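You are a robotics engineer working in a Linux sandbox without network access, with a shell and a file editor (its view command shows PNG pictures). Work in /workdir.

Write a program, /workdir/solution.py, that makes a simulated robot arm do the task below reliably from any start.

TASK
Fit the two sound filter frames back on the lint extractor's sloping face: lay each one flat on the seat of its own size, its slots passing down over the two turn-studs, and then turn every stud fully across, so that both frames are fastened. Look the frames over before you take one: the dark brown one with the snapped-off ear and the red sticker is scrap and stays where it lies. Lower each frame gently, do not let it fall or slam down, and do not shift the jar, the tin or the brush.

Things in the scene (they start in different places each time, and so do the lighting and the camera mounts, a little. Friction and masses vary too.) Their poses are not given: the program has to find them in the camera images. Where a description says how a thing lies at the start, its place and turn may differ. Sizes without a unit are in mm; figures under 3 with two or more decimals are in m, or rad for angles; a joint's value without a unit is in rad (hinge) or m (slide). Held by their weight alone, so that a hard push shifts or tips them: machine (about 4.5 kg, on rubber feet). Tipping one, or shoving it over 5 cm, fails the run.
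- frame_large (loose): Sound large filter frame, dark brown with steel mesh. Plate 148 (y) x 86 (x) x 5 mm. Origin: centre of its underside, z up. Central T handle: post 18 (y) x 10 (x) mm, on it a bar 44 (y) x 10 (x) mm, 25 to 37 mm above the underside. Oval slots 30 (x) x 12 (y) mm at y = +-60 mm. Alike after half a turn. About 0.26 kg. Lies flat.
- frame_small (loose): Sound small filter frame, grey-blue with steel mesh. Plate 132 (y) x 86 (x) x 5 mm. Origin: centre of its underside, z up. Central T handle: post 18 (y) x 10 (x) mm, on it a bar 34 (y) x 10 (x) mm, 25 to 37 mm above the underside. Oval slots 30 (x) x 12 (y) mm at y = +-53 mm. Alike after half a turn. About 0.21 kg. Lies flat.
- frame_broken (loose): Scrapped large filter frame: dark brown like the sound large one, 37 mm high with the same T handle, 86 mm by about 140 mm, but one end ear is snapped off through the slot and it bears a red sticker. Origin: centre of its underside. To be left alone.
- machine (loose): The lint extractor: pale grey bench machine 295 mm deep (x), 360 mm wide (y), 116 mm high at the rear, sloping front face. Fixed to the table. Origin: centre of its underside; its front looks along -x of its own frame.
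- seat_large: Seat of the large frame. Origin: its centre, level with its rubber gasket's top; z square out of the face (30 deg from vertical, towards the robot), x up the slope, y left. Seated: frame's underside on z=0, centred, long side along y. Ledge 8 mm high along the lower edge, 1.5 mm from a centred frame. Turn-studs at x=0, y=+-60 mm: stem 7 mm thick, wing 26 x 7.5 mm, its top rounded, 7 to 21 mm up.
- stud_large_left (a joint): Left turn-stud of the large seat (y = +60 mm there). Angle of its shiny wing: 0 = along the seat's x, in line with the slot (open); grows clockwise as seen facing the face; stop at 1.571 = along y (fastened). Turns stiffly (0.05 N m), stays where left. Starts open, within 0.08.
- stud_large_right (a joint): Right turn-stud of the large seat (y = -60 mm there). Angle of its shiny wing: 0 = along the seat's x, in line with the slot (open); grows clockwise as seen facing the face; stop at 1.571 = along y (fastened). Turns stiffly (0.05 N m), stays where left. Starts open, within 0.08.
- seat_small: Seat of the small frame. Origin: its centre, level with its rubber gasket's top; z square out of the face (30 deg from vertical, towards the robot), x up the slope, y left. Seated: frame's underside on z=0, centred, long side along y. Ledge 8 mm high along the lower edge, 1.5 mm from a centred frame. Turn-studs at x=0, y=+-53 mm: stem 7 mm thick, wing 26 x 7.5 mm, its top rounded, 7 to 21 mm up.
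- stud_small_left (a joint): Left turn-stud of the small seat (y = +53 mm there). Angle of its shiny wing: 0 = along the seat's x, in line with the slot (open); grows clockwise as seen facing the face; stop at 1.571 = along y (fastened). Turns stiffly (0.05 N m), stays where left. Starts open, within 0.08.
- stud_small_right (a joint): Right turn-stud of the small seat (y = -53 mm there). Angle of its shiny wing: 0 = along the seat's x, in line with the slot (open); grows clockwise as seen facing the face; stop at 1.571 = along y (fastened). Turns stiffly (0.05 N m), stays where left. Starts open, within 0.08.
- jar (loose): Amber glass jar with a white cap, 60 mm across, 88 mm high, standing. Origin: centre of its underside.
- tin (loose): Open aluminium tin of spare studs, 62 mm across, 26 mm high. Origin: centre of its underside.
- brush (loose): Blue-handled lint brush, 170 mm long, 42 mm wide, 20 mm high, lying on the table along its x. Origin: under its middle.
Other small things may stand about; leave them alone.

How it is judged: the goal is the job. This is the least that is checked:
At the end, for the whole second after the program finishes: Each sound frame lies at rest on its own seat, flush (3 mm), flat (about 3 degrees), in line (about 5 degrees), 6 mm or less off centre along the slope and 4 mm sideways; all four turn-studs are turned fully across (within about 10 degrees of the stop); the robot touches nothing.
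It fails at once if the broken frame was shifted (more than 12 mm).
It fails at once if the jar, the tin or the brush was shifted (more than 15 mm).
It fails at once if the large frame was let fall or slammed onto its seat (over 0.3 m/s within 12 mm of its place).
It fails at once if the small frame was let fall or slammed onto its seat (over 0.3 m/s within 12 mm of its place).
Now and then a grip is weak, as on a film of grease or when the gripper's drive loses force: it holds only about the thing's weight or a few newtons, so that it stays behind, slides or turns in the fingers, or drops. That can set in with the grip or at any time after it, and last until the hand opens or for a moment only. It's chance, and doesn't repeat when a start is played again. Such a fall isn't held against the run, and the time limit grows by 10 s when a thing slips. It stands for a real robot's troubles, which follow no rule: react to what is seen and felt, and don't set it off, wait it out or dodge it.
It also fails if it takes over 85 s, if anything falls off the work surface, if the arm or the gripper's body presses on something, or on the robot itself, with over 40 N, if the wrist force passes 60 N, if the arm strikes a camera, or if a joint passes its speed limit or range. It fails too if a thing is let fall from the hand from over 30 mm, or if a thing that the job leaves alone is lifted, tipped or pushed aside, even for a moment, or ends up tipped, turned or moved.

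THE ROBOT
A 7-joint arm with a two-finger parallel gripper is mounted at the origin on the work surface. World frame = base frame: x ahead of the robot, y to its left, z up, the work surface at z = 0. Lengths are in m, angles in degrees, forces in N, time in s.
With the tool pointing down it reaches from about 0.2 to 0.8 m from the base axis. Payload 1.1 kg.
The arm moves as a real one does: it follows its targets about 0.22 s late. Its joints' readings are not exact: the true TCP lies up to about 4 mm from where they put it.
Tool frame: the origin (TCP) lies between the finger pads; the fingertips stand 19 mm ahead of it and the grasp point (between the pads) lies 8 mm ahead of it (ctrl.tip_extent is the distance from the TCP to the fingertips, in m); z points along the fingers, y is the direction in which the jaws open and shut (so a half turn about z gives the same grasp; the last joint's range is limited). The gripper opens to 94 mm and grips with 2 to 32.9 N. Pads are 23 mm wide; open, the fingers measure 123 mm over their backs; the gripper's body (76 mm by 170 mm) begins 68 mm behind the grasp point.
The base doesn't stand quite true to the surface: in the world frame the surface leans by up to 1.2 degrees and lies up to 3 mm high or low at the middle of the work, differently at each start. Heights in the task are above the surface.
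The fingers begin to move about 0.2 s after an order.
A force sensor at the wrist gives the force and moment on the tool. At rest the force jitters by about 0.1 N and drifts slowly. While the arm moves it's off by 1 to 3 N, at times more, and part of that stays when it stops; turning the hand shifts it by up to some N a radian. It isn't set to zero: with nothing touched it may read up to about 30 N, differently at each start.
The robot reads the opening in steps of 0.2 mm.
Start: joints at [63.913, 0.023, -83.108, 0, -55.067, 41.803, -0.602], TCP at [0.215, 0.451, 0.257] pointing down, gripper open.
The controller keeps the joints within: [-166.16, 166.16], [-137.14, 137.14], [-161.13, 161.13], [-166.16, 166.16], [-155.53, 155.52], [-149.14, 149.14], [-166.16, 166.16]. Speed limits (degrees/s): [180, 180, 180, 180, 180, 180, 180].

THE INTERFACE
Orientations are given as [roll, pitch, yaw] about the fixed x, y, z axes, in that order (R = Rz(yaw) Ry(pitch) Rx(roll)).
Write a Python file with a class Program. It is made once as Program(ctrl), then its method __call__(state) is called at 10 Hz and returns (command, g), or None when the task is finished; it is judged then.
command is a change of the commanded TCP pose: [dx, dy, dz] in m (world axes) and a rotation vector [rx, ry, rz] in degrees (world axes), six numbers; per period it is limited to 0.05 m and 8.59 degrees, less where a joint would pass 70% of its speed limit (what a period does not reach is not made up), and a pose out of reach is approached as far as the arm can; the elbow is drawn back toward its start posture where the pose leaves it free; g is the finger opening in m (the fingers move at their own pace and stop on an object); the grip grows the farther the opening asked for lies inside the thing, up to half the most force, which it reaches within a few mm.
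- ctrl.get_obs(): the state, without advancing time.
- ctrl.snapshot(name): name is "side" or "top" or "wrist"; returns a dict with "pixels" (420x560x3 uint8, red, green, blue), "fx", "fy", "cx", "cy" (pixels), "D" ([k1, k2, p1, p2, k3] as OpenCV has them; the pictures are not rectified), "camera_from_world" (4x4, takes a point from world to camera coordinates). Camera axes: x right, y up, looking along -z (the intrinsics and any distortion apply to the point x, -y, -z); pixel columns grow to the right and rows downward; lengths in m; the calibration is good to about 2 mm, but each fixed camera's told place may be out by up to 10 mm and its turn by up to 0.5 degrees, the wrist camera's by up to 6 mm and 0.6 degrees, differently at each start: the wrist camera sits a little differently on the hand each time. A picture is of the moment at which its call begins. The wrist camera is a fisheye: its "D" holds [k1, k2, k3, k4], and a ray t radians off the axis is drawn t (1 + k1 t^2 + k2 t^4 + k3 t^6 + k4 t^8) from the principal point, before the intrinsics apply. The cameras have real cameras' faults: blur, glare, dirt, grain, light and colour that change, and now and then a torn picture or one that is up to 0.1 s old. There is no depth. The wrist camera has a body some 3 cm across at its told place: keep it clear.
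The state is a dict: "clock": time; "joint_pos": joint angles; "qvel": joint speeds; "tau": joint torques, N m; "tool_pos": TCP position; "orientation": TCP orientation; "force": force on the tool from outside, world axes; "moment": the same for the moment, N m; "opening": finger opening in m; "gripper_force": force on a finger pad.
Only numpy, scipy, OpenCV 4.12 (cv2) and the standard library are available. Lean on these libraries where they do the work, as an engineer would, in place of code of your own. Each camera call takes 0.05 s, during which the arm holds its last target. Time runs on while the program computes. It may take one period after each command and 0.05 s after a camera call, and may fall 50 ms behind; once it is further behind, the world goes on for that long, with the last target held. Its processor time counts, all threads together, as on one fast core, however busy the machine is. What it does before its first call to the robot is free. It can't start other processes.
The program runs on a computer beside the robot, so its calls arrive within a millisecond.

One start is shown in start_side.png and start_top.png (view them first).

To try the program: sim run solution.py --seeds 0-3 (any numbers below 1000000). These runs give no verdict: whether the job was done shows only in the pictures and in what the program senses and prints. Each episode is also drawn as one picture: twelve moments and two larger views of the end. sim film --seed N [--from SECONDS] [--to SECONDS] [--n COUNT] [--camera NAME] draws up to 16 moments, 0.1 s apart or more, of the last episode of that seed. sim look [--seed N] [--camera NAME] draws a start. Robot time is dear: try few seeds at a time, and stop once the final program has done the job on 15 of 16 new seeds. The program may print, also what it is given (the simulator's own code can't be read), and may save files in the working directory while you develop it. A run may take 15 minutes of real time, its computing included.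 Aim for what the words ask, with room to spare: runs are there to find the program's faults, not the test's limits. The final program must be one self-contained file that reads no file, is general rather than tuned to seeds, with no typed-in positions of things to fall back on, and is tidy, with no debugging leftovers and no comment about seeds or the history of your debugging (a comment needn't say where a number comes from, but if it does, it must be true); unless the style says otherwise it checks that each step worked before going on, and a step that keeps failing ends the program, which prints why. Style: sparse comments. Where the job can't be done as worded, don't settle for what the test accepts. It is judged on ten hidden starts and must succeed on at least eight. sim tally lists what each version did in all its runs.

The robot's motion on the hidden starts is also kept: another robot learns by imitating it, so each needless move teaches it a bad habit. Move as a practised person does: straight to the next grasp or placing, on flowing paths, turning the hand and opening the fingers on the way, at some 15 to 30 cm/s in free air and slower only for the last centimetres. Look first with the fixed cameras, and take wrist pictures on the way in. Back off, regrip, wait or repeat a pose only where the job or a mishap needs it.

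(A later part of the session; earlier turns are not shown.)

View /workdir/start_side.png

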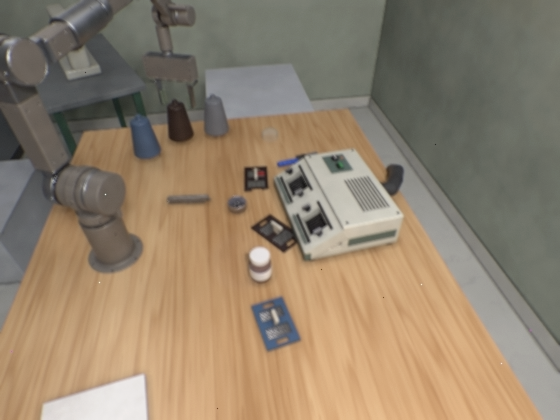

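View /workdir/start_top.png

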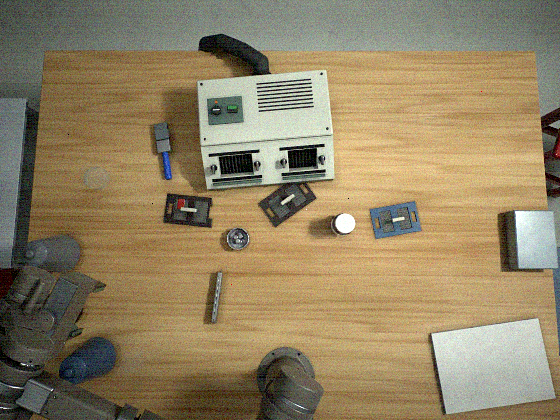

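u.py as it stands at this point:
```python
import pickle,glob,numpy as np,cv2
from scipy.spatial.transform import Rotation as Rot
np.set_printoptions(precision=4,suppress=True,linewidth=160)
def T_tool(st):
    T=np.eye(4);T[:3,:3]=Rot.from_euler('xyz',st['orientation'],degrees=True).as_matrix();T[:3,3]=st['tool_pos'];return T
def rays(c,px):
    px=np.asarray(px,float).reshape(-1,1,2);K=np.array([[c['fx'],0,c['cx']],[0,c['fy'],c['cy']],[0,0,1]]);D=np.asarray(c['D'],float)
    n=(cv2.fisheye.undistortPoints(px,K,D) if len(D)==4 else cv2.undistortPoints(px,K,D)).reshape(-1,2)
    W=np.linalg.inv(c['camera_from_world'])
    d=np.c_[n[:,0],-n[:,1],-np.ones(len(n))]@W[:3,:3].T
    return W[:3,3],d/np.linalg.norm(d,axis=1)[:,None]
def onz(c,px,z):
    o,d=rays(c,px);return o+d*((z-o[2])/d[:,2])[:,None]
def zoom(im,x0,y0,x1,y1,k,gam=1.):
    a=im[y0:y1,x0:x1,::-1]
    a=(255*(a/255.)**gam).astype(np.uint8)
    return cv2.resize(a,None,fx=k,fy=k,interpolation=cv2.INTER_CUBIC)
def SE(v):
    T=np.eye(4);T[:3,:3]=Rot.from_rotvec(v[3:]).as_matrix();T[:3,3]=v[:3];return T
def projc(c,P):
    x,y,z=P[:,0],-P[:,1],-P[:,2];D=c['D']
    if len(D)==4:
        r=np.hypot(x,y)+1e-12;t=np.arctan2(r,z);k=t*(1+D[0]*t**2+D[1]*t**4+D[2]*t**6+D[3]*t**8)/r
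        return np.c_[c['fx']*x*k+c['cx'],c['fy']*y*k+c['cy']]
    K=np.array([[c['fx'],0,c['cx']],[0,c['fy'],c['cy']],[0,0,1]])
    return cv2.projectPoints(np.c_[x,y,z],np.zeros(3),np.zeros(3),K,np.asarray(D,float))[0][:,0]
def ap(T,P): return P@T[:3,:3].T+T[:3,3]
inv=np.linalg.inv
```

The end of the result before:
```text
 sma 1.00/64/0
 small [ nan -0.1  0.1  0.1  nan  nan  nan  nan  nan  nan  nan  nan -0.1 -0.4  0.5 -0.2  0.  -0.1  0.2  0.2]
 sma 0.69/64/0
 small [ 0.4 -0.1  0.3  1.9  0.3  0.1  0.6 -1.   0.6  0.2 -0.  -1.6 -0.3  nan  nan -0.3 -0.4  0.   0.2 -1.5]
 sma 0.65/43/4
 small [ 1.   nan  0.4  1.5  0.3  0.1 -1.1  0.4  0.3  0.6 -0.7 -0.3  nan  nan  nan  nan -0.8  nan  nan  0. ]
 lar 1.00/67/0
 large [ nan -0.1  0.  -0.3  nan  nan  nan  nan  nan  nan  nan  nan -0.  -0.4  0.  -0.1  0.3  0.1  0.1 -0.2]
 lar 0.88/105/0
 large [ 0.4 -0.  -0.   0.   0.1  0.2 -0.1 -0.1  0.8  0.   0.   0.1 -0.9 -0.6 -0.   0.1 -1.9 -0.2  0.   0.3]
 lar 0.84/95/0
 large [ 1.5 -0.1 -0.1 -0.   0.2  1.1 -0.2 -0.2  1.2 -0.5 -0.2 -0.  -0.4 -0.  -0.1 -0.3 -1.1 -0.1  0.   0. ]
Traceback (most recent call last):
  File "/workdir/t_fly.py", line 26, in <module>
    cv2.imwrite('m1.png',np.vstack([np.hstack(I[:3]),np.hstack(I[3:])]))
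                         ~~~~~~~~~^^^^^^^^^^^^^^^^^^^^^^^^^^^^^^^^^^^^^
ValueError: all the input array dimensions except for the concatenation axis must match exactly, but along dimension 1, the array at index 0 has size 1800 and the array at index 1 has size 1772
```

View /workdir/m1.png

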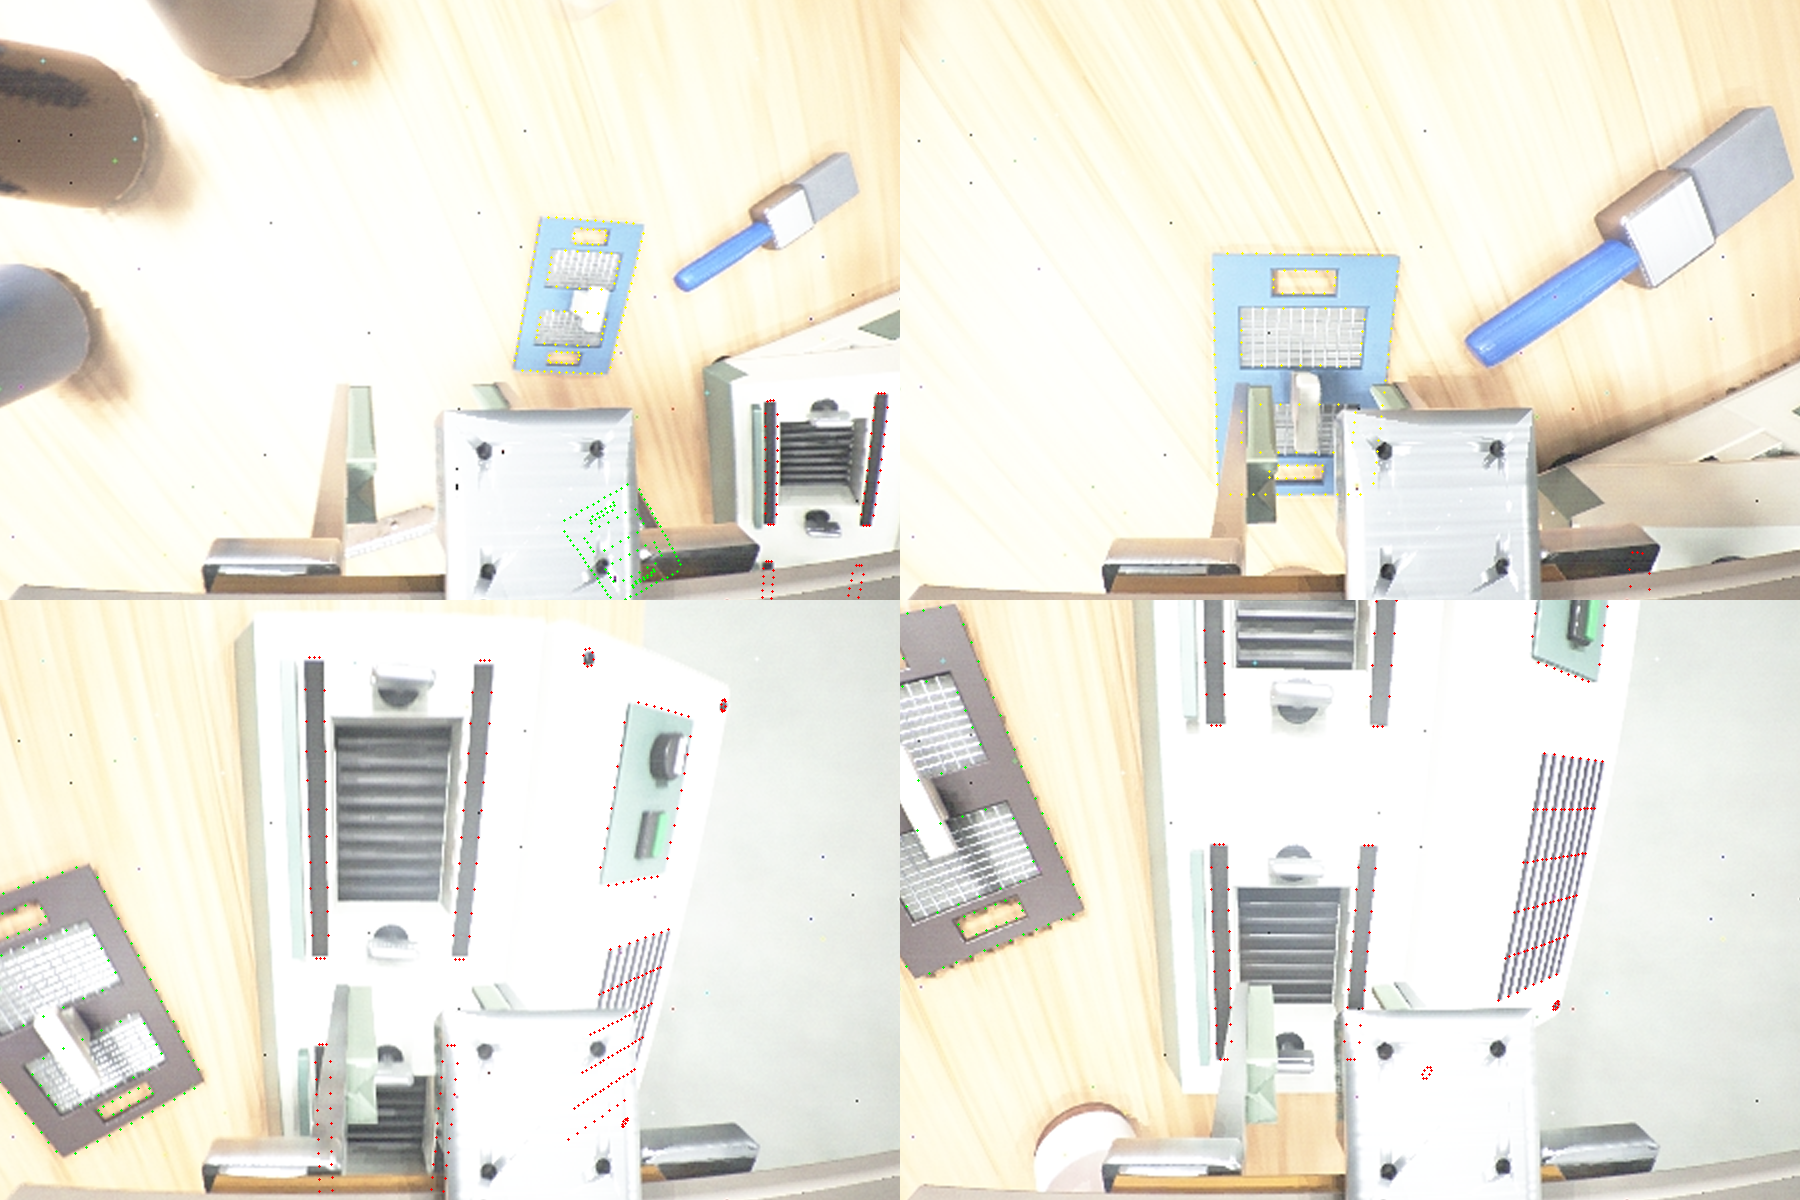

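```bash
cd /workdir; cat > part_motion.py <<'E'


PERIOD, TURN_RATE, FREE_SPEED = 0.1, 75 * DEG, 0.28
FINGERS_DOWN = pose(rotvec=(np.pi, 0, 0))
TIP = 19 * MM
HANDLE, WING = 10 * MM, 7.5 * MM
OPEN_FOR_HANDLE, OPEN_FOR_WING = 36 * MM, 23 * MM
GRIP_HEIGHT, CARRY_HEIGHT, STUD_GRIP_HEIGHT = 19 * MM, 125 * MM, 9.5 * MM
CONTACT = 5.0
# Share of a commanded step that the arm still has to make, by the step's age.
LAG = ((0.1, 0.2, 0.3, 0.4, 0.5, 0.7), (1.0, 0.73, 0.28, 0.135, 0.04, 0.0))


class Slip(Exception):
    pass


def to_vector(T):
    """Position, lean and yaw of the tool; the yaw is unwrapped over the last joint's range."""
    axis = np.cross((0, 0, 1), -T[:3, 2])
    lean = axis * np.arctan2(norm(axis), -T[2, 2]) / max(norm(axis), 1e-9)
    upright = pose(rotvec=-lean) @ T
    bearing = np.arctan2(T[1, 3], T[0, 3])
    return np.r_[T[:3, 3], lean[:2], bearing - (bearing - np.arctan2(upright[1, 0], upright[0, 0])) % (2 * np.pi)]


def to_pose(v):
    return pose(v[:3], (v[3], v[4], 0)) @ spin(v[5]) @ FINGERS_DOWN


def above(T, height):
    return T @ pose((0, 0, height))


def raised(T, z):
    out = T.copy()
    out[2, 3] = max(z, T[2, 3])
    return out


class Program:
    def __init__(self, ctrl):
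        self.ctrl = ctrl
        self.steps = self.job()
        self.states, self.sent = deque(maxlen=8), deque(maxlen=8)
        self.belief = self.aim = self.commanded = None
        self.opening = OPEN_FOR_HANDLE
        self.ticks = self.last_look = 0

    def __call__(self, state):
        self.state, self.tool = state, tool_pose(state)
        self.states.append(state)
        self.ticks += 1
        if self.aim is None:
            self.aim, self.commanded = to_vector(self.tool), self.tool
        try:
            return next(self.steps, None)
        except Failure as reason:
            print(f"Stopped at {state['clock']:.1f} s: {reason}")
            return None

    # Motion

    def command(self, aim=None, trim=True):
        if aim is not None:
            self.aim = aim
        now = self.state["clock"]
        pending = sum((np.interp(now - t, *LAG) * step for t, step in self.sent), np.zeros(6))
        if trim and all(norm(step[:3]) < 9 * MM and norm(step[3:]) < 3 * DEG for _, step in list(self.sent)[-4:]):
            self.commanded = moved(self.commanded, 0.25 * difference(moved(self.tool, pending), self.commanded))
        step = difference(to_pose(self.aim), self.commanded)
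        step /= max(1, norm(step[:3]) / 0.04, norm(step[3:]) / (8.3 * DEG))
        self.commanded = moved(self.commanded, step)
        self.sent.append((self.ctrl.get_obs()["clock"], step))
        return np.r_[step[:3], step[3:] / DEG], self.opening

    def path(self, legs, ramp=0.4):
        """Aims along (goal function, speed) legs with rounded corners, following the goals as they are refined."""
        def goals():
            return np.array([to_vector(self.belief.told_tool(goal())) for goal, _ in legs])

        points = np.vstack([self.aim, goals()])
        times = np.array([max(norm(d[:3]) / speed, norm(d[3:]) / TURN_RATE, 1e-3)
                          for d, (_, speed) in zip(np.diff(points, axis=0), legs)])
        starts = np.cumsum(times) - times
        for t in np.arange(PERIOD, times.sum() + ramp + PERIOD, PERIOD):
            points[1:] += 0.6 * (goals() - points[1:])
            window = t - ramp * (np.arange(16) + 0.5) / 16
            done = np.clip((window[:, None] - starts) / times, 0, 1).mean(0)
            yield points[0] + done @ np.diff(points, axis=0)

    def move(self, legs, watch=(), ramp=0.4):
        for aim in self.path(legs, ramp):
            self.glance(watch)
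            yield self.command(aim)

    def true_aim(self):
        return self.belief.true_tool(to_pose(self.aim))

    def fixed(self, T, speed):
        return (lambda: T), speed

    def set_fingers(self, opening):
        """Open or close, and wait until the fingers have arrived or stopped on something."""
        self.opening = opening
        for tick in range(12):
            yield self.command(trim=False)
            now, before = self.state["opening"], self.states[-2]["opening"]
            if tick >= 2 and (abs(now - opening) < 4 * MM or (tick >= 3 and abs(now - before) < 0.5 * MM)):
                return

    # Sensing

    def shoot(self, camera):
        state = self.ctrl.get_obs()
        earlier = [s for s in self.states if s["clock"] < state["clock"] - 0.04]
        tool, twist = tool_pose(state), np.zeros(6)
        if earlier:
            twist = difference(tool, tool_pose(earlier[-1])) / (state["clock"] - earlier[-1]["clock"])
        shot = Shot(self.ctrl.snapshot(camera), tool, twist)
        if self.belief:
            self.belief.follow(tool)
        return shot

    def look(self, names):
        self.last_look, self.shot = self.ticks, self.shoot("wrist")
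        return [name for name in names if self.belief.observe(self.shot, name, self.state["opening"])]

    def glance(self, names, every=3):
        return self.look(names) if names and self.ticks - self.last_look >= every else None

    def on_seat(self, name):
        """Offset of a frame from its seat: shift, then rotation vector, in the seat's axes."""
        T = inv(self.belief.seat(name)) @ self.belief.world(name, self.tool)
        return difference(T if T[0, 0] > 0 else T @ spin(np.pi), np.eye(4))

    # The job

    def job(self):
        yield from self.look_over()
        order = sorted(SIZES, key=lambda name: norm(self.belief.T[name][:3, 3] - self.tool[:3, 3]))
        lead = []
        for name in order:
            yield from self.fit_frame(name, lead)
            lead = [self.fixed(above(self.true_aim(), -50 * MM), 0.15)]
        studs = [(name, side) for name in ("large", "small") for side in (1, -1)]
        clear = HANDLE_TOP + 10 * MM
        for i, (name, side) in enumerate(studs if order[-1] == "large" else studs[::-1]):
            yield from self.fasten(name, side, WING_TOP + 12 * MM if i == 2 else clear)
        yield from self.move([self.fixed(above(self.true_aim(), -60 * MM), 0.15)])
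        print(f"Both frames are seated and fastened after {self.state['clock']:.1f} s.")

    def look_over(self):
        for _ in range(5):
            wrist, top = self.shoot("wrist"), self.shoot("top")
            self.belief = Belief(top, wrist)
            calibrated = self.belief.observe(wrist, "hand", self.state["opening"])
            trouble = survey(self.belief, top)
            if calibrated and not trouble:
                return
            yield np.zeros(6), self.state["opening"]
        if trouble:
            raise Failure(trouble)

    def fit_frame(self, name, lead):
        yield from self.pick(name, lead)
        yield from self.place(name)
        yield from self.release(name)

    def pick(self, name, lead):
        belief = self.belief

        def grasp(height, turn):
            return above(belief.T[name], GRIP_HEIGHT + TIP + height) @ spin(turn) @ FINGERS_DOWN

        def cost(turn):
            v = to_vector(grasp(0, turn))
            last_joint = np.arctan2(v[1], v[0]) - np.pi - v[5]
            return abs(v[5] - self.aim[5]) + 10 * (abs(last_joint) > 152 * DEG)

        turn = min((-np.pi / 2, np.pi / 2), key=cost)
        self.opening = OPEN_FOR_HANDLE
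        legs = lead + [(lambda: grasp(0.105, turn), FREE_SPEED), (lambda: grasp(0.025, turn), 0.17),
                       (lambda: grasp(0, turn), 0.07)]
        yield from self.move(legs, (name, "machine"))
        self.opening = 0.0
        yield self.command(to_vector(belief.told_tool(grasp(0, turn))))
        self.look([name])
        yield from self.set_fingers(0.0)
        if abs(self.state["opening"] - HANDLE) > 2.5 * MM:
            raise Failure("no grip")
        in_hand = inv(belief.true_tool(self.tool)) @ belief.T[name]
        squared = pose((in_hand[0, 3], 0, in_hand[2, 3])) @ FINGERS_DOWN @ spin(-turn)
        belief.held = name
        belief.reset(name, squared, sigmas((1.5, 0.5, 1), (0.4, 0.8, 0.4)))

    def place(self, name):
        belief = self.belief
        start = self.true_aim()
        facing = spin(0 if (inv(belief.seat(name)) @ belief.world(name, self.tool))[0, 0] > 0 else np.pi)

        def over_seat(height):
            return belief.seat(name) @ pose((0.3 * MM, 0, height)) @ facing @ inv(belief.T[name])

        legs = [self.fixed(raised(start, CARRY_HEIGHT + GRIP_HEIGHT + TIP), 0.2),
                (lambda: over_seat(72 * MM), 0.24), (lambda: over_seat(42 * MM), 0.1),
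                (lambda: over_seat(24 * MM), 0.04), (lambda: over_seat(4 * MM), 0.03),
                (lambda: over_seat(-5 * MM), 0.012)]
        normal, free = belief.seat(name)[:3, 2], deque(maxlen=3)
        for aim in self.path(legs):
            if self.state["opening"] < HANDLE / 2:
                raise Failure("dropped")
            offset = self.on_seat(name)
            near = norm(offset[:2]) < 20 * MM and offset[2] < 60 * MM
            if not near or offset[2] > WING_TOP + 3 * MM:
                free.append(self.state["force"])
                belief.loosen(name, sigmas((0.2, 0.05, 0.2), (0.05, 0.15, 0.05)))
                self.glance((name, "machine"), 2 if near else 3)
            elif (self.state["force"] - np.median(free, axis=0)) @ normal > CONTACT:
                break
            yield self.command(aim, trim=not near or offset[2] > WING_TOP)
        self.aim = to_vector(belief.told_tool(over_seat(offset[2])))
        if offset[2] > 4 * MM:
            raise Failure("jammed")

    def release(self, name):
        belief = self.belief
        belief.reset(name, belief.world(name, self.tool), sigmas(1.5, 0.7), "machine")
        belief.held = None
        yield from self.set_fingers(OPEN_FOR_WING)
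        self.look((name, "machine"))

    def fasten(self, name, side, clear):
        belief = self.belief

        def at_stud(height, angle):
            stud = belief.seat(name) @ pose((0, side * SIZES[name].stud_y * MM, height + TIP))
            return stud @ spin(np.pi - angle) @ FINGERS_DOWN

        here = self.true_aim()
        tips = apply(inv(belief.seat(name)), here[:3, 3])[2] - TIP
        legs = [self.fixed(above(here, tips - clear), 0.12), (lambda: at_stud(clear, 0), 0.2),
                (lambda: at_stud(WING_TOP, 0), 0.08), (lambda: at_stud(STUD_GRIP_HEIGHT, 0), 0.05)]
        yield from self.move(legs, ("machine",), ramp=0.3)
        yield from self.set_fingers(0.0)
        for aim in self.path([(lambda: at_stud(STUD_GRIP_HEIGHT, 90 * DEG), 0.05)], ramp=0.3):
            yield self.command(aim, trim=False)
        for _ in range(2):
            yield self.command(trim=False)
        yield from self.set_fingers(OPEN_FOR_WING)
E
cat > part_dev.py <<'E'


import pickle, os, time
_P = Program
_fit = Belief.fit
FITS = []
def fit(s, shot, name, opening):
    f = _fit(s, shot, name, opening); FITS.append((name, round(float(f.share), 2), int(f.count), round(float(f.surprise)))); return f
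Belief.fit = fit
class Program(_P):
    def __init__(s, c):
        super().__init__(c); s.log = []; s.pics = []; s.fn = None
    def shoot(s, cam):
        sh = super().shoot(cam)
        if s.belief: 
            import copy; b = copy.deepcopy(s.belief.__dict__)
        else: b = None
        s.pics.append((s.state['clock'], cam, dict(sh.__dict__, pixels=sh.pixels.astype('u1')), b, s.state['opening'])); return sh
    def __call__(s, st):
        FITS.clear(); r = None; t0 = time.process_time()
        try:
            r = super().__call__(st)
        finally:
            g = s.steps; ph = []
            while g is not None and g.gi_frame is not None: ph.append(g.gi_code.co_name); g = g.gi_yieldfrom
            b = s.belief
            s.log.append(dict(st=st, ph='/'.join(ph[1:]), fits=list(FITS), r=r, aim=to_pose(s.aim), held=b.held, T=dict(b.T), cpu=time.process_time() - t0,
                              off={n: s.on_seat(n) for n in SIZES if n in b.known}, seat=b.seat('large'), tool=b.true_tool(s.tool)))
            if s.fn is None: s.fn = '/workdir/data/run_%d_%d.pkl' % (time.time() % 1e6, os.getpid()); print(s.fn); s.out = open(s.fn, 'wb')
            pickle.dump((s.log, s.pics), s.out); s.out.flush(); s.log = []; s.pics = []
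        return r
E
cat > mk.sh <<'E'
cat part_vision.py part_motion.py > solution.py; cat solution.py part_dev.py > dev.py
E
cat > show.py <<'E'
from u import *
import sys
def load(f):
    L=[];P=[];h=open(f,'rb')
    try:
        while 1: a,b=pickle.load(h);L+=a;P+=b
    except (EOFError,pickle.UnpicklingError): return L,P
fm=lambda v,k=1:'['+' '.join(f'{x:6.{k}f}' for x in v)+']'
if __name__=='__main__':
  f=sys.argv[1];f=sorted(glob.glob('data/run_*'))[int(f)] if f[0]=='-' else glob.glob(f'data/run_*{f}*')[0];L,P=load(f);t0,t1=map(float,sys.argv[2:4]) if len(sys.argv)>2 else (0,999)
  for l in L:
    st=l['st'];R=l['seat'][:3,:3]
    if not t0<=st['clock']<=t1: continue
    if l['held']: o=l['off'][l['held']];x='F'+fm(np.r_[o[:3]*1e3,np.degrees(o[3:])])+' G'+fm(l['T'][l['held']][:3,3]*1e3)
    else: x='T'+fm(ap(inv(l['seat']),l['tool'][:3,3])*1e3)+' q7 %.1f'%st['joint_pos'][6]
    print(f"{st['clock']:5.2f} {l['ph'][-16:]:16} {x} e{fm((st['tool_pos']-l['aim'][:3,3])@R*1e3)} f{fm(st['force']@R)} mz{st['moment']@R[:,2]:5.2f} o{st['opening']*1e3:4.1f} g{st['gripper_force']:4.1f}",*[f'{a[0][:3]}{a[1]}/{a[2]}/{a[3]}' for a in l['fits']])
E
sh mk.sh; sim run dev.py --seeds 0; python3 show.py -1 0 17
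```

```text
seed 0: ran (10.11 s, 0.71 s of it while the program computed)
  peaks (forces smoothed over 0.04 s; joint_speed as a share of its limit): {'wrist_N': 15.95, 'joint_speed': 0.27}
  printed:
    /workdir/data/run_214592_8765.pkl
    Stopped at 8.8 s: jammed
seed 0 drawn, picture: /workdir/pics/film_24_0.png
1 run
 0.00 _frame/pick/move T[-280.3  281.6  369.2] q7 -0.6 e[  -2.1    1.0    2.6] f[  -2.3    4.9   -7.7] mz-0.06 o94.1 g 0.0 han0.81/55/3 mac1.0/248/1 lar0.95/116/1 sma0.98/120/1
 0.91 _frame/pick/move T[-280.3  281.6  369.2] q7 -0.6 e[  -8.2    4.0   10.6] f[  -2.3    4.9   -7.7] mz-0.06 o94.1 g 0.0
 1.01 _frame/pick/move T[-275.5  288.4  365.3] q7 -0.7 e[ -18.6    9.2   23.7] f[  -2.7    5.1   -7.7] mz-0.07 o94.1 g 0.0 sma0.98/115/12 mac0.0/0/0
 1.16 _frame/pick/move T[-270.0  287.4  362.2] q7 -1.4 e[ -27.0   16.1   38.7] f[  -2.6    5.1   -7.7] mz-0.07 o72.0 g 0.0
 1.26 _frame/pick/move T[-262.6  286.0  356.7] q7 -2.3 e[ -35.4   23.6   53.9] f[  -3.0    5.3   -6.9] mz-0.07 o51.9 g 0.0
 1.36 _frame/pick/move T[-253.1  281.0  343.2] q7 -3.7 e[ -41.7   27.2   62.5] f[  -3.3    6.5   -8.0] mz-0.07 o38.2 g 0.0 sma0.97/114/0 mac1.0/30/2
 1.51 _frame/pick/move T[-235.1  270.7  319.4] q7 -6.4 e[ -39.9   25.8   59.2] f[  -2.0    5.3   -8.4] mz-0.06 o36.2 g 0.0
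 1.61 _frame/pick/move T[-223.0  264.2  304.1] q7 -8.2 e[ -43.8   28.1   64.5] f[  -2.2    6.4   -6.7] mz-0.06 o36.0 g 0.0
 1.71 _frame/pick/move T[-209.2  257.1  285.1] q7 -10.3 e[ -45.7   29.5   67.3] f[  -1.9    5.5   -8.1] mz-0.06 o36.0 g 0.0 sma0.98/114/0 mac1.0/40/1
 1.86 _frame/pick/move T[-187.7  244.8  257.4] q7 -13.4 e[ -40.4   26.2   59.9] f[  -1.4    4.0   -8.6] mz-0.06 o36.0 g 0.0
 1.96 _frame/pick/move T[-175.2  237.4  240.9] q7 -15.2 e[ -44.1   27.6   63.8] f[  -1.2    4.1   -8.2] mz-0.06 o36.0 g 0.0
 2.06 _frame/pick/move T[-163.4  228.8  220.9] q7 -17.2 e[ -46.1   26.7   64.4] f[  -1.8    5.2   -7.5] mz-0.06 o36.0 g 0.0 sma0.99/112/0 mac1.0/26/0
 2.21 _frame/pick/move T[-144.3  215.2  192.1] q7 -20.0 e[ -34.6   19.2   53.8] f[  -3.1    4.3   -7.3] mz-0.06 o36.0 g 0.0
 2.31 _frame/pick/move T[-132.3  208.7  176.5] q7 -21.6 e[ -24.1   16.3   55.2] f[  -1.8    5.8   -6.6] mz-0.06 o36.0 g 0.0
 2.41 _frame/pick/move T[-121.3  202.3  159.6] q7 -23.0 e[  -8.5   11.3   53.8] f[  -1.2    4.8   -8.4] mz-0.06 o36.0 g 0.0 sma0.98/87/0 mac0.0/0/0
 2.56 _frame/pick/move T[-112.2  195.2  134.9] q7 -24.6 e[   9.2    4.3   43.8] f[  -1.5    4.6   -7.7] mz-0.05 o36.0 g 0.0
 2.66 _frame/pick/move T[-110.1  193.6  122.2] q7 -25.2 e[  19.1    2.8   44.3] f[  -1.8    4.7   -8.1] mz-0.05 o36.0 g 0.0
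 2.76 _frame/pick/move T[-109.1  194.4  108.9] q7 -25.5 e[  26.0    4.0   43.2] f[  -1.0    6.1   -8.6] mz-0.06 o36.0 g 0.0 sma1.0/71/1 mac0.0/0/0
 2.91 _frame/pick/move T[-120.8  192.3   88.8] q7 -25.7 e[  19.8    1.7   31.3] f[  -1.8    4.3   -8.5] mz-0.05 o36.0 g 0.0
 3.01 _frame/pick/move T[-127.2  191.7   78.2] q7 -25.7 e[  17.2    0.9   27.1] f[  -2.4    3.7   -7.4] mz-0.06 o36.0 g 0.0
 3.11 _frame/pick/move T[-132.5  191.9   67.8] q7 -25.8 e[  14.0    0.7   21.8] f[  -1.4    5.7   -8.3] mz-0.06 o36.0 g 0.0 sma0.95/62/1 mac0.0/0/0
 3.26 _frame/pick/move T[-139.9  191.4   56.4] q7 -25.8 e[   8.6    0.4   12.8] f[  -1.6    4.9   -8.1] mz-0.06 o36.0 g 0.0
 3.36 _frame/pick/move T[-142.6  191.4   51.6] q7 -25.8 e[   6.7    0.5    9.1] f[  -1.9    4.3   -8.2] mz-0.06 o36.0 g 0.0
 3.46 _frame/pick/move T[-145.2  191.5   47.5] q7 -25.8 e[   4.6    0.5    5.5] f[  -1.8    5.0   -7.8] mz-0.06 o36.0 g 0.0 sma0.97/64/1 mac0.0/0/0
 3.61 fit_frame/pick   T[-147.7  191.3   44.2] q7 -25.9 e[   1.7    0.4    1.6] f[  -2.3    5.0   -8.4] mz-0.06 o36.0 g 0.0
 3.71 pick/set_fingers T[-148.9  191.2   42.3] q7 -25.9 e[   1.0    0.3    0.7] f[  -1.9    4.7   -8.0] mz-0.06 o36.0 g 0.0 sma0.97/63/2
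 3.86 pick/set_fingers T[-149.4  191.2   42.0] q7 -26.0 e[   0.5    0.3    0.3] f[  -1.8    4.8   -7.9] mz-0.06 o31.6 g 0.0
 3.96 pick/set_fingers T[-149.6  191.2   41.9] q7 -26.0 e[   0.3    0.3    0.2] f[  -1.8    4.8   -7.9] mz-0.06 o13.9 g 0.0
 4.06 pick/set_fingers T[-149.6  191.2   41.9] q7 -26.0 e[   0.3    0.3    0.2] f[  -1.2    4.6   -6.8] mz-0.01 o 9.8 g16.4
 4.16 fit_frame/place  F[-168.1  377.0   10.2   -6.2   29.6  -23.2] G[   0.2    0.1   36.7] e[  -0.9    0.3   -1.9] f[  -1.3    4.4   -6.9] mz-0.02 o 9.8 g16.4 sma0.97/71/0 mac0.0/0/0
 4.31 fit_frame/place  F[-168.1  377.0   10.2   -6.2   29.6  -23.2] G[   0.2    0.1   36.7] e[  -4.7    0.2   -8.4] f[  -1.5    4.4   -6.6] mz-0.01 o 9.8 g16.4
 4.41 fit_frame/place  F[-168.1  377.0   10.2   -6.2   29.6  -23.2] G[   0.2    0.1   36.7] e[ -10.9   -0.0  -19.3] f[  -1.4    4.5   -6.5] mz-0.01 o 9.8 g16.4
 4.51 fit_frame/place  F[-168.2  376.9   10.5   -6.2   29.6  -23.2] G[   0.2    0.1   36.6] e[ -19.7   -0.4  -34.3] f[  -1.2    5.5   -9.1] mz-0.08 o 9.8 g16.4 sma0.97/71/0 mac0.0/0/0
 4.66 fit_frame/place  F[-168.4  373.3   19.1   -6.8   30.1  -23.0] G[   0.2    0.1   36.6] e[ -29.6   -4.0  -43.2] f[  -3.4    4.0  -10.8] mz-0.05 o 9.8 g16.4
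 4.76 fit_frame/place  F[-160.3  375.1   29.6   -6.6   29.9  -23.0] G[   0.2    0.1   36.6] e[ -31.5   -2.7  -49.9] f[  -3.3    4.2   -9.9] mz-0.07 o 9.8 g16.4
 4.86 fit_frame/place  F[-150.2  376.5   44.2   -6.3   29.7  -23.0] G[   0.4    0.1   36.6] e[ -31.0    1.1  -50.4] f[  -2.6    4.2  -10.6] mz-0.06 o 9.8 g16.4 sma0.93/68/0 mac0.0/0/0
 5.01 fit_frame/place  F[-134.9  378.5   67.6   -6.0   29.4  -23.1] G[   0.4    0.1   36.6] e[ -24.2   11.1  -37.3] f[  -1.8    4.6  -10.0] mz-0.08 o 9.8 g16.4
 5.11 fit_frame/place  F[-128.2  378.2   80.4   -6.0   29.4  -23.1] G[   0.4    0.1   36.6] e[ -24.7   24.9  -29.8] f[  -4.1    4.7  -10.2] mz-0.06 o 9.8 g16.4
 5.21 fit_frame/place  F[-121.2  375.8   92.5   -5.7   29.3  -22.9] G[   0.4    0.1   36.7] e[ -24.0   42.3  -18.0] f[  -2.9    4.3  -10.4] mz-0.08 o 9.8 g16.4 sma0.95/69/0 mac0.0/0/0
 5.36 fit_frame/place  F[-104.8  365.1  106.8   -5.1   28.0  -22.2] G[   0.4    0.1   36.7] e[ -13.8   54.6   -0.9] f[  -2.0    5.7   -8.9] mz-0.08 o 9.8 g16.4
 5.46 fit_frame/place  F[ -98.2  352.8  110.4   -4.8   27.1  -21.5] G[   0.4    0.1   36.7] e[ -13.4   65.6    5.3] f[  -3.3    5.2   -8.9] mz-0.08 o 9.8 g16.4
 5.56 fit_frame/place  F[ -93.0  335.5  109.9   -4.6   25.8  -20.5] G[   0.5    0.1   36.9] e[ -14.3   71.3    7.8] f[  -2.4    5.4   -8.7] mz-0.05 o 9.8 g16.4 sma0.84/61/1 mac0.97/32/1
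 5.71 fit_frame/place  F[ -84.0  305.9  108.2   -4.0   23.6  -18.9] G[   0.5    0.1   36.9] e[ -12.1   65.1    9.2] f[  -2.3    3.6   -9.0] mz-0.03 o 9.8 g16.4
 5.81 fit_frame/place  F[ -78.6  288.5  106.3   -3.4   22.2  -17.8] G[   0.5    0.1   36.9] e[ -13.0   71.0   10.1] f[  -2.4    5.0   -9.3] mz-0.05 o 9.8 g16.4
 5.91 fit_frame/place  F[ -72.7  268.3  103.8   -3.2   20.6  -16.6] G[   0.6    0.1   37.1] e[ -13.6   73.9   10.1] f[  -2.7    4.5   -9.4] mz-0.03 o 9.8 g16.4 sma0.86/63/0 mac0.88/73/1
 6.06 fit_frame/place  F[ -64.1  236.8  100.5   -2.6   18.3  -14.8] G[   0.6    0.1   37.1] e[ -12.0   65.8    9.9] f[  -3.2    4.8   -9.6] mz-0.01 o 9.8 g16.4
 6.16 fit_frame/place  F[ -59.0  218.8   98.4   -2.1   16.9  -13.6] G[   0.6    0.1   37.1] e[ -13.3   71.0   10.4] f[  -4.1    5.2   -8.5] mz-0.03 o 9.8 g16.4
 6.26 fit_frame/place  F[ -53.8  198.2   96.0   -1.9   15.4  -12.2] G[   0.6    0.1   37.1] e[ -14.6   73.6   10.4] f[  -4.6    4.0   -8.2] mz-0.01 o 9.8 g16.4 sma0.77/56/0 mac0.86/106/0
 6.41 fit_frame/place  F[ -46.8  166.1   92.8   -1.5   13.3  -10.4] G[   0.6    0.1   37.1] e[ -14.5   64.9   10.0] f[  -4.7    4.6   -9.2] mz-0.00 o 9.8 g16.4
 6.51 fit_frame/place  F[ -41.0  147.2   90.5   -1.3   11.7   -9.1] G[   0.6    0.1   37.1] e[ -15.2   69.4   10.2] f[  -6.0    4.5   -8.7] mz-0.01 o 9.8 g16.4
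 6.61 fit_frame/place  F[ -34.3  125.2   87.7   -1.3   10.1   -7.6] G[   0.5    0.2   37.3] e[ -15.3   70.8   10.2] f[  -4.7    4.5   -9.1] mz 0.01 o 9.8 g16.4 sma0.75/55/0 mac0.86/118/0
 6.76 fit_frame/place  F[ -26.1   94.2   84.5   -0.9    7.7   -5.8] G[   0.5    0.2   37.3] e[ -13.7   61.9    9.6] f[  -4.4    4.2   -8.9] mz 0.02 o 9.8 g16.4
 6.86 fit_frame/place  F[ -20.8   76.3   82.5   -0.6    6.3   -4.5] G[   0.5    0.2   37.3] e[ -13.3   60.5   12.2] f[  -3.4    4.7   -8.7] mz 0.01 o 9.8 g16.4
 6.96 fit_frame/place  F[ -15.4   56.5   79.7   -0.4    4.7   -3.2] G[   0.7    0.2   37.4] e[ -11.2   51.6   16.3] f[  -4.7    4.4   -8.5] mz 0.03 o 9.8 g16.4 sma0.92/67/0 mac0.89/143/0
 7.11 fit_frame/place  F[  -8.4   29.5   75.4   -0.3    2.7   -1.7] G[   0.7    0.2   37.4] e[  -6.8   29.4   19.9] f[  -4.8    4.9   -8.6] mz 0.03 o 9.8 g16.4
 7.21 fit_frame/place  F[  -4.8   17.2   72.0   -0.3    1.7   -1.0] G[   0.7    0.2   37.4] e[  -3.9   17.3   24.6] f[  -5.0    4.7   -9.0] mz 0.03 o 9.8 g16.4
 7.31 fit_frame/place  F[  -0.0    7.7   68.5   -0.3    0.6   -0.5] G[   0.7    0.2   37.5] e[   0.3    8.1   28.3] f[  -4.6    4.6   -9.0] mz 0.03 o 9.8 g16.4 sma0.88/64/0 mac0.87/135/1
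 7.46 fit_frame/place  F[   3.0    1.2   58.4   -0.2   -0.1   -0.1] G[   0.7    0.2   37.5] e[   2.7    1.4   23.1] f[  -4.8    5.2   -9.1] mz 0.04 o 9.8 g16.4
 7.56 fit_frame/place  F[   1.7    0.0   50.1   -0.1   -0.1   -0.1] G[   0.7    0.2   37.5] e[   1.2    0.2   19.1] f[  -4.9    4.9   -9.7] mz 0.03 o 9.8 g16.4 sma0.67/49/0 mac0.78/109/1
 7.71 fit_frame/place  F[   0.4   -0.1   40.3   -0.0   -0.0   -0.0] G[   0.7    0.2   37.5] e[   0.1   -0.1   12.9] f[  -5.2    5.1   -9.4] mz 0.04 o 9.8 g16.4
 7.81 fit_frame/place  F[   0.2   -0.3   35.7    0.0   -0.0   -0.0] G[   0.8    0.2   37.5] e[   0.1   -0.1   12.1] f[  -4.8    5.0   -9.6] mz 0.04 o 9.8 g16.4 sma0.74/54/0 mac0.86/114/1
 7.96 fit_frame/place  F[  -0.0   -0.5   30.1    0.0   -0.0   -0.0] G[   0.8    0.2   37.5] e[  -0.3   -0.4    9.7] f[  -5.1    4.8   -9.3] mz 0.04 o 9.8 g16.4
 8.06 fit_frame/place  F[  -0.2   -0.7   26.8    0.1   -0.0   -0.1] G[   0.8    0.2   37.5] e[  -0.4   -0.6    9.6] f[  -5.0    4.9   -9.5] mz 0.04 o 9.8 g16.4 sma0.67/49/0 mac0.89/113/1
 8.21 fit_frame/place  F[  -0.8   -1.0   22.2    0.1    0.0   -0.1] G[   0.8    0.2   37.5] e[  -1.0   -1.0    7.9] f[  -5.2    4.9   -8.8] mz 0.03 o 9.8 g16.4
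 8.31 fit_frame/place  F[  -1.0   -1.2   19.7    0.1    0.1   -0.1] G[   0.8    0.2   37.5] e[  -1.3   -1.2    8.2] f[  -4.9    4.5   -9.2] mz 0.04 o 9.8 g16.4
 8.41 fit_frame/place  F[  -1.4   -1.4   16.9    0.0    0.1   -0.2] G[   0.8    0.2   37.5] e[  -1.7   -1.4    8.3] f[  -4.9    4.5   -9.0] mz 0.04 o 9.8 g16.4
 8.51 fit_frame/place  F[  -1.6   -1.6   13.9    0.0    0.1   -0.3] G[   0.8    0.2   37.5] e[  -1.8   -1.7    7.9] f[  -4.5    5.3   -9.1] mz 0.07 o 9.8 g16.4
 8.61 fit_frame/place  F[  -1.6   -1.6   10.9    0.0    0.1   -0.3] G[   0.8    0.2   37.5] e[  -1.9   -1.6    7.0] f[  -3.7    4.1   -9.5] mz 0.11 o 9.8 g16.4
 8.71 fit_frame/place  F[  -1.6   -0.6    8.3    0.1    0.1   -0.2] G[   0.8    0.2   37.5] e[  -1.8   -0.6    6.1] f[  -3.9    3.8   -7.7] mz 0.10 o 9.8 g16.4
 8.81                  F[  -1.0   -0.3    6.7    0.0    0.1   -0.2] G[   0.8    0.2   37.5] e[  -1.2   -0.4   -0.0] f[  -4.9    3.2   -1.5] mz 0.06 o10.1 g16.7
```

```bash
cd /workdir; cat > j.py <<'E'
from show import *
f=sorted(glob.glob('data/run_*'))[int(sys.argv[1])];L,P=load(f);t0,t1=map(float,sys.argv[2:4]);C=L[0]['st']['tool_pos'].copy()
for l in L:
    st=l['st'];R=l['seat'][:3,:3]
    if l['r']:C+=l['r'][0][:3]
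    if t0<=st['clock']<=t1:print(f"{st['clock']:.2f}",fm(st['joint_pos'],2),fm(st['tau'],1),'cmd-aim',fm((C-l['aim'][:3,3])@R*1e3))
E
python3 j.py -1 6.8 9; python3 -c "
from u import *
log,pics=pickle.load(open('data/p1.pkl','rb'))
for st,p,R,g in log[125:150]:print(round(st['clock'],2),st['joint_pos'].round(2),st['tau'].round(1),((st['tool_pos']-p)*1e3).round(1))
"
```

View /workdir/pics/film_24_0.png

```text
6.86 [  3.19 -16.53 -111.80  -3.43 -47.56  14.21 -74.13] [ -16.6  -20.9   10.6    1.2    3.7   -1.8   -0.2] cmd-aim [  -0.5   -0.3   -0.2]
6.96 [  0.07 -17.46 -112.98  -2.16 -47.00  12.82 -78.91] [ -15.0  -18.6   11.1    1.3    3.8   -1.8   -0.2] cmd-aim [  -0.5   -0.3   -0.2]
7.11 [ -4.30 -18.26 -114.39  -0.12 -46.05  11.04 -85.40] [  -9.9  -17.3   11.9    1.4    3.9   -1.9   -0.2] cmd-aim [  -0.5   -0.3   -0.2]
7.21 [ -6.34 -18.32 -114.98   0.99 -45.42  10.15 -88.60] [  -9.9   -9.4   12.0    1.3    4.0   -2.0   -0.3] cmd-aim [  -0.5   -0.3   -0.2]
7.31 [ -7.87 -18.24 -115.40   1.90 -44.67   9.37 -91.02] [  -8.1    5.0   11.6    1.3    3.9   -1.9   -0.2] cmd-aim [  -0.5   -0.3   -0.2]
7.46 [ -8.99 -17.09 -115.75   2.74 -43.43   8.42 -92.90] [  -7.8    0.2   11.5    1.2    3.8   -1.9   -0.2] cmd-aim [  -0.5   -0.3   -0.2]
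7.56 [ -9.21 -16.11 -115.93   3.03 -42.78   8.01 -93.39] [  -8.3   -1.0   11.9    1.3    4.0   -2.0   -0.2] cmd-aim [  -0.5   -0.3   -0.2]
7.71 [ -9.27 -14.80 -116.02   3.21 -41.96   7.55 -93.67] [  -8.6   -3.1   11.7    1.3    3.9   -2.0   -0.2] cmd-aim [  -0.5   -0.3   -0.5]
7.81 [ -9.27 -14.20 -116.03   3.27 -41.55   7.34 -93.74] [  -8.0   -1.7   11.7    1.3    3.8   -2.0   -0.2] cmd-aim [  -0.5   -0.3   -0.5]
7.96 [ -9.27 -13.42 -116.03   3.32 -41.03   7.10 -93.79] [  -6.9   -2.5   12.2    1.3    3.8   -2.0   -0.2] cmd-aim [  -0.4   -0.2   -0.5]
8.06 [ -9.27 -12.99 -116.03   3.33 -40.74   6.96 -93.80] [  -5.6   -1.7   12.8    1.3    3.8   -2.0   -0.2] cmd-aim [  -0.3   -0.2   -0.4]
8.21 [ -9.27 -12.35 -116.03   3.33 -40.34   6.78 -93.80] [  -2.4   -2.8   14.5    1.1    3.8   -2.0   -0.1] cmd-aim [  -0.1    0.0   -0.3]
8.31 [ -9.27 -11.99 -116.02   3.34 -40.10   6.68 -93.80] [   0.5   -2.0   16.1    0.7    3.8   -1.9    0.0] cmd-aim [  -0.1    0.0   -0.3]
8.41 [ -9.27 -11.59 -116.03   3.33 -39.84   6.58 -93.79] [   4.4   -2.2   18.3    0.2    3.8   -1.9    0.3] cmd-aim [  -0.1    0.0   -0.3]
8.51 [ -9.27 -11.17 -116.02   3.33 -39.55   6.44 -93.71] [   8.4   -2.2   20.7   -0.5    3.5   -1.8    0.2] cmd-aim [  -0.1    0.0   -0.3]
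8.61 [ -9.24 -10.75 -116.02   3.33 -39.24   6.30 -93.66] [   9.3   -2.2   23.4   -1.0    3.2   -1.5    0.3] cmd-aim [  -0.1    0.0   -0.3]
8.71 [ -9.12 -10.33 -115.94   3.33 -39.01   6.23 -93.62] [   8.7   -2.7   23.0   -1.6    3.4   -1.7    0.3] cmd-aim [  -0.1    0.0   -0.3]
8.81 [ -9.04  -9.98 -115.78   3.25 -38.87   6.23 -93.58] [   9.7   -0.6   21.3   -1.2    4.1   -2.4    0.2] cmd-aim [  -0.1    0.0   -4.7]
13.4 [  22.09  -14.99 -108.76  -16.07  -45.18   15.44  -55.93] [  8.4 -20.   10.6  -2.9   3.2  -1.4   0.2] [ 0.6 -2.8  3. ]
13.5 [  22.31  -14.99 -108.92  -16.25  -45.07   15.35  -55.68] [  8.5 -19.7  10.6  -2.9   3.2  -1.5   0.2] [ 0.4 -1.4  2.1]
13.6 [  22.44  -14.99 -109.01  -16.33  -45.01   15.3   -55.58] [  8.5 -19.5  10.5  -2.9   3.2  -1.5   0.2] [ 0.3 -0.5  1.6]
13.7 [  22.51  -14.99 -109.05  -16.37  -44.98   15.28  -55.54] [  8.5 -19.3  10.4  -2.9   3.2  -1.4   0.2] [ 0.3 -0.1  1.3]
13.85 [  22.55  -14.99 -109.09  -16.4   -44.94   15.27  -55.52] [  8.4 -17.   10.4  -2.9   3.3  -1.5   0.2] [-1.2  0.5  3.7]
13.95 [  22.55  -14.99 -109.12  -16.41  -44.85   15.19  -55.51] [ 5.3 -4.9 10.3 -2.9  3.4 -1.6  0.2] [-4.5  1.3 10.7]
14.05 [  22.55  -14.83 -109.18  -16.44  -44.54   14.94  -55.51] [-2.6  5.9  9.4 -2.8  3.3 -1.5  0.2] [-8.   3.3 19.9]
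14.15 [  22.52  -13.98 -109.29  -16.46  -43.99   14.5   -55.5 ] [-11.5   3.5   9.7  -3.    3.3  -1.5   0.2] [-11.1   6.   24.5]
14.25 [  22.17  -12.66 -109.44  -16.51  -43.26   13.92  -55.47] [-10.6   1.   10.2  -2.9   3.3  -1.5   0.2] [-12.9   6.1  25.1]
14.35 [  21.63  -11.14 -109.56  -16.61  -42.41   13.26  -55.42] [-9.8 -1.1 10.4 -2.8  3.3 -1.5  0.2] [-12.6   4.7  23.2]
14.45 [  21.11   -9.64 -109.62  -16.7   -41.54   12.6   -55.37] [-9.3 -3.1 10.4 -2.9  3.2 -1.5  0.2] [-10.6   3.2  19.1]
14.55 [  20.67   -8.33 -109.64  -16.8   -40.78   12.05  -55.31] [-8.7 -5.5 10.4 -2.8  3.1 -1.5  0.2] [-7.   1.8 12.3]
14.65 [  20.38   -7.4  -109.64  -16.88  -40.24   11.66  -55.26] [-8.5 -6.7 10.6 -2.8  3.1 -1.4  0.2] [-3.4  0.8  5.8]
14.75 [  20.23   -6.93 -109.64  -16.92  -39.95   11.46  -55.23] [-8.5 -5.8 10.9 -2.8  3.1 -1.4  0.2] [-1.5  0.3  2.6]
14.85 [  20.18   -6.76 -109.64  -16.94  -39.81   11.36  -55.22] [-8.7 -4.4 11.1 -2.8  3.1 -1.4  0.2] [-0.6  0.2  1.5]
14.95 [  20.16   -6.7  -109.64  -16.94  -39.75   11.32  -55.22] [-8.8 -3.8 11.3 -2.8  3.1 -1.4  0.2] [-0.1  0.3  1.2]
15.05 [  20.15   -6.67 -109.64  -16.95  -39.72   11.31  -55.21] [-8.8 -3.7 11.5 -2.8  3.1 -1.5  0.2] [0.  0.3 1.1]
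15.15 [  20.15   -6.65 -109.64  -16.95  -39.71   11.3   -55.21] [-8.8 -3.7 11.7 -2.8  3.1 -1.5  0.2] [0.1 0.3 0.9]
15.25 [  20.15   -6.64 -109.64  -16.95  -39.71   11.3   -55.21] [-8.8 -3.7 11.9 -2.8  3.1 -1.5  0.2] [0.1 0.3 0.8]
15.4 [  20.14   -6.63 -109.64  -16.95  -39.7    11.3   -55.21] [-9.7 -5.1 11.4 -2.6  3.1 -1.5  0.1] [0.5 3.8 0.7]
15.55 [  19.88   -6.63 -109.66  -16.95  -39.7    11.21  -55.48] [-11.3 -16.8   8.5  -0.8   2.7  -1.4  -0.2] [ 2.5 11.4  0.7]
15.65 [  19.33   -6.71 -109.97  -16.82  -39.7    11.03  -56.27] [-13.5 -29.3   9.1   1.1   1.9  -1.5  -0.2] [ 3.8 21.2 -1.6]
15.8 [  17.57   -7.75 -110.8   -15.64  -39.75   10.54  -58.45] [-13.  -24.6   9.5   0.8   0.4  -1.4  -0.2] [ 4.7 27.7 -1.1]
15.9 [  16.01   -8.64 -111.41  -14.68  -39.95   10.12  -60.48] [-15.7 -24.4   8.9   0.9   0.4  -1.5  -0.2] [ 6.  37.5  0. ]
16.05 [  12.81  -10.08 -112.52  -12.78  -40.29    9.39  -64.48] [-13.6 -22.2   9.9   1.    0.6  -1.6  -0.2] [ 5.9 36.9  0.3]
```

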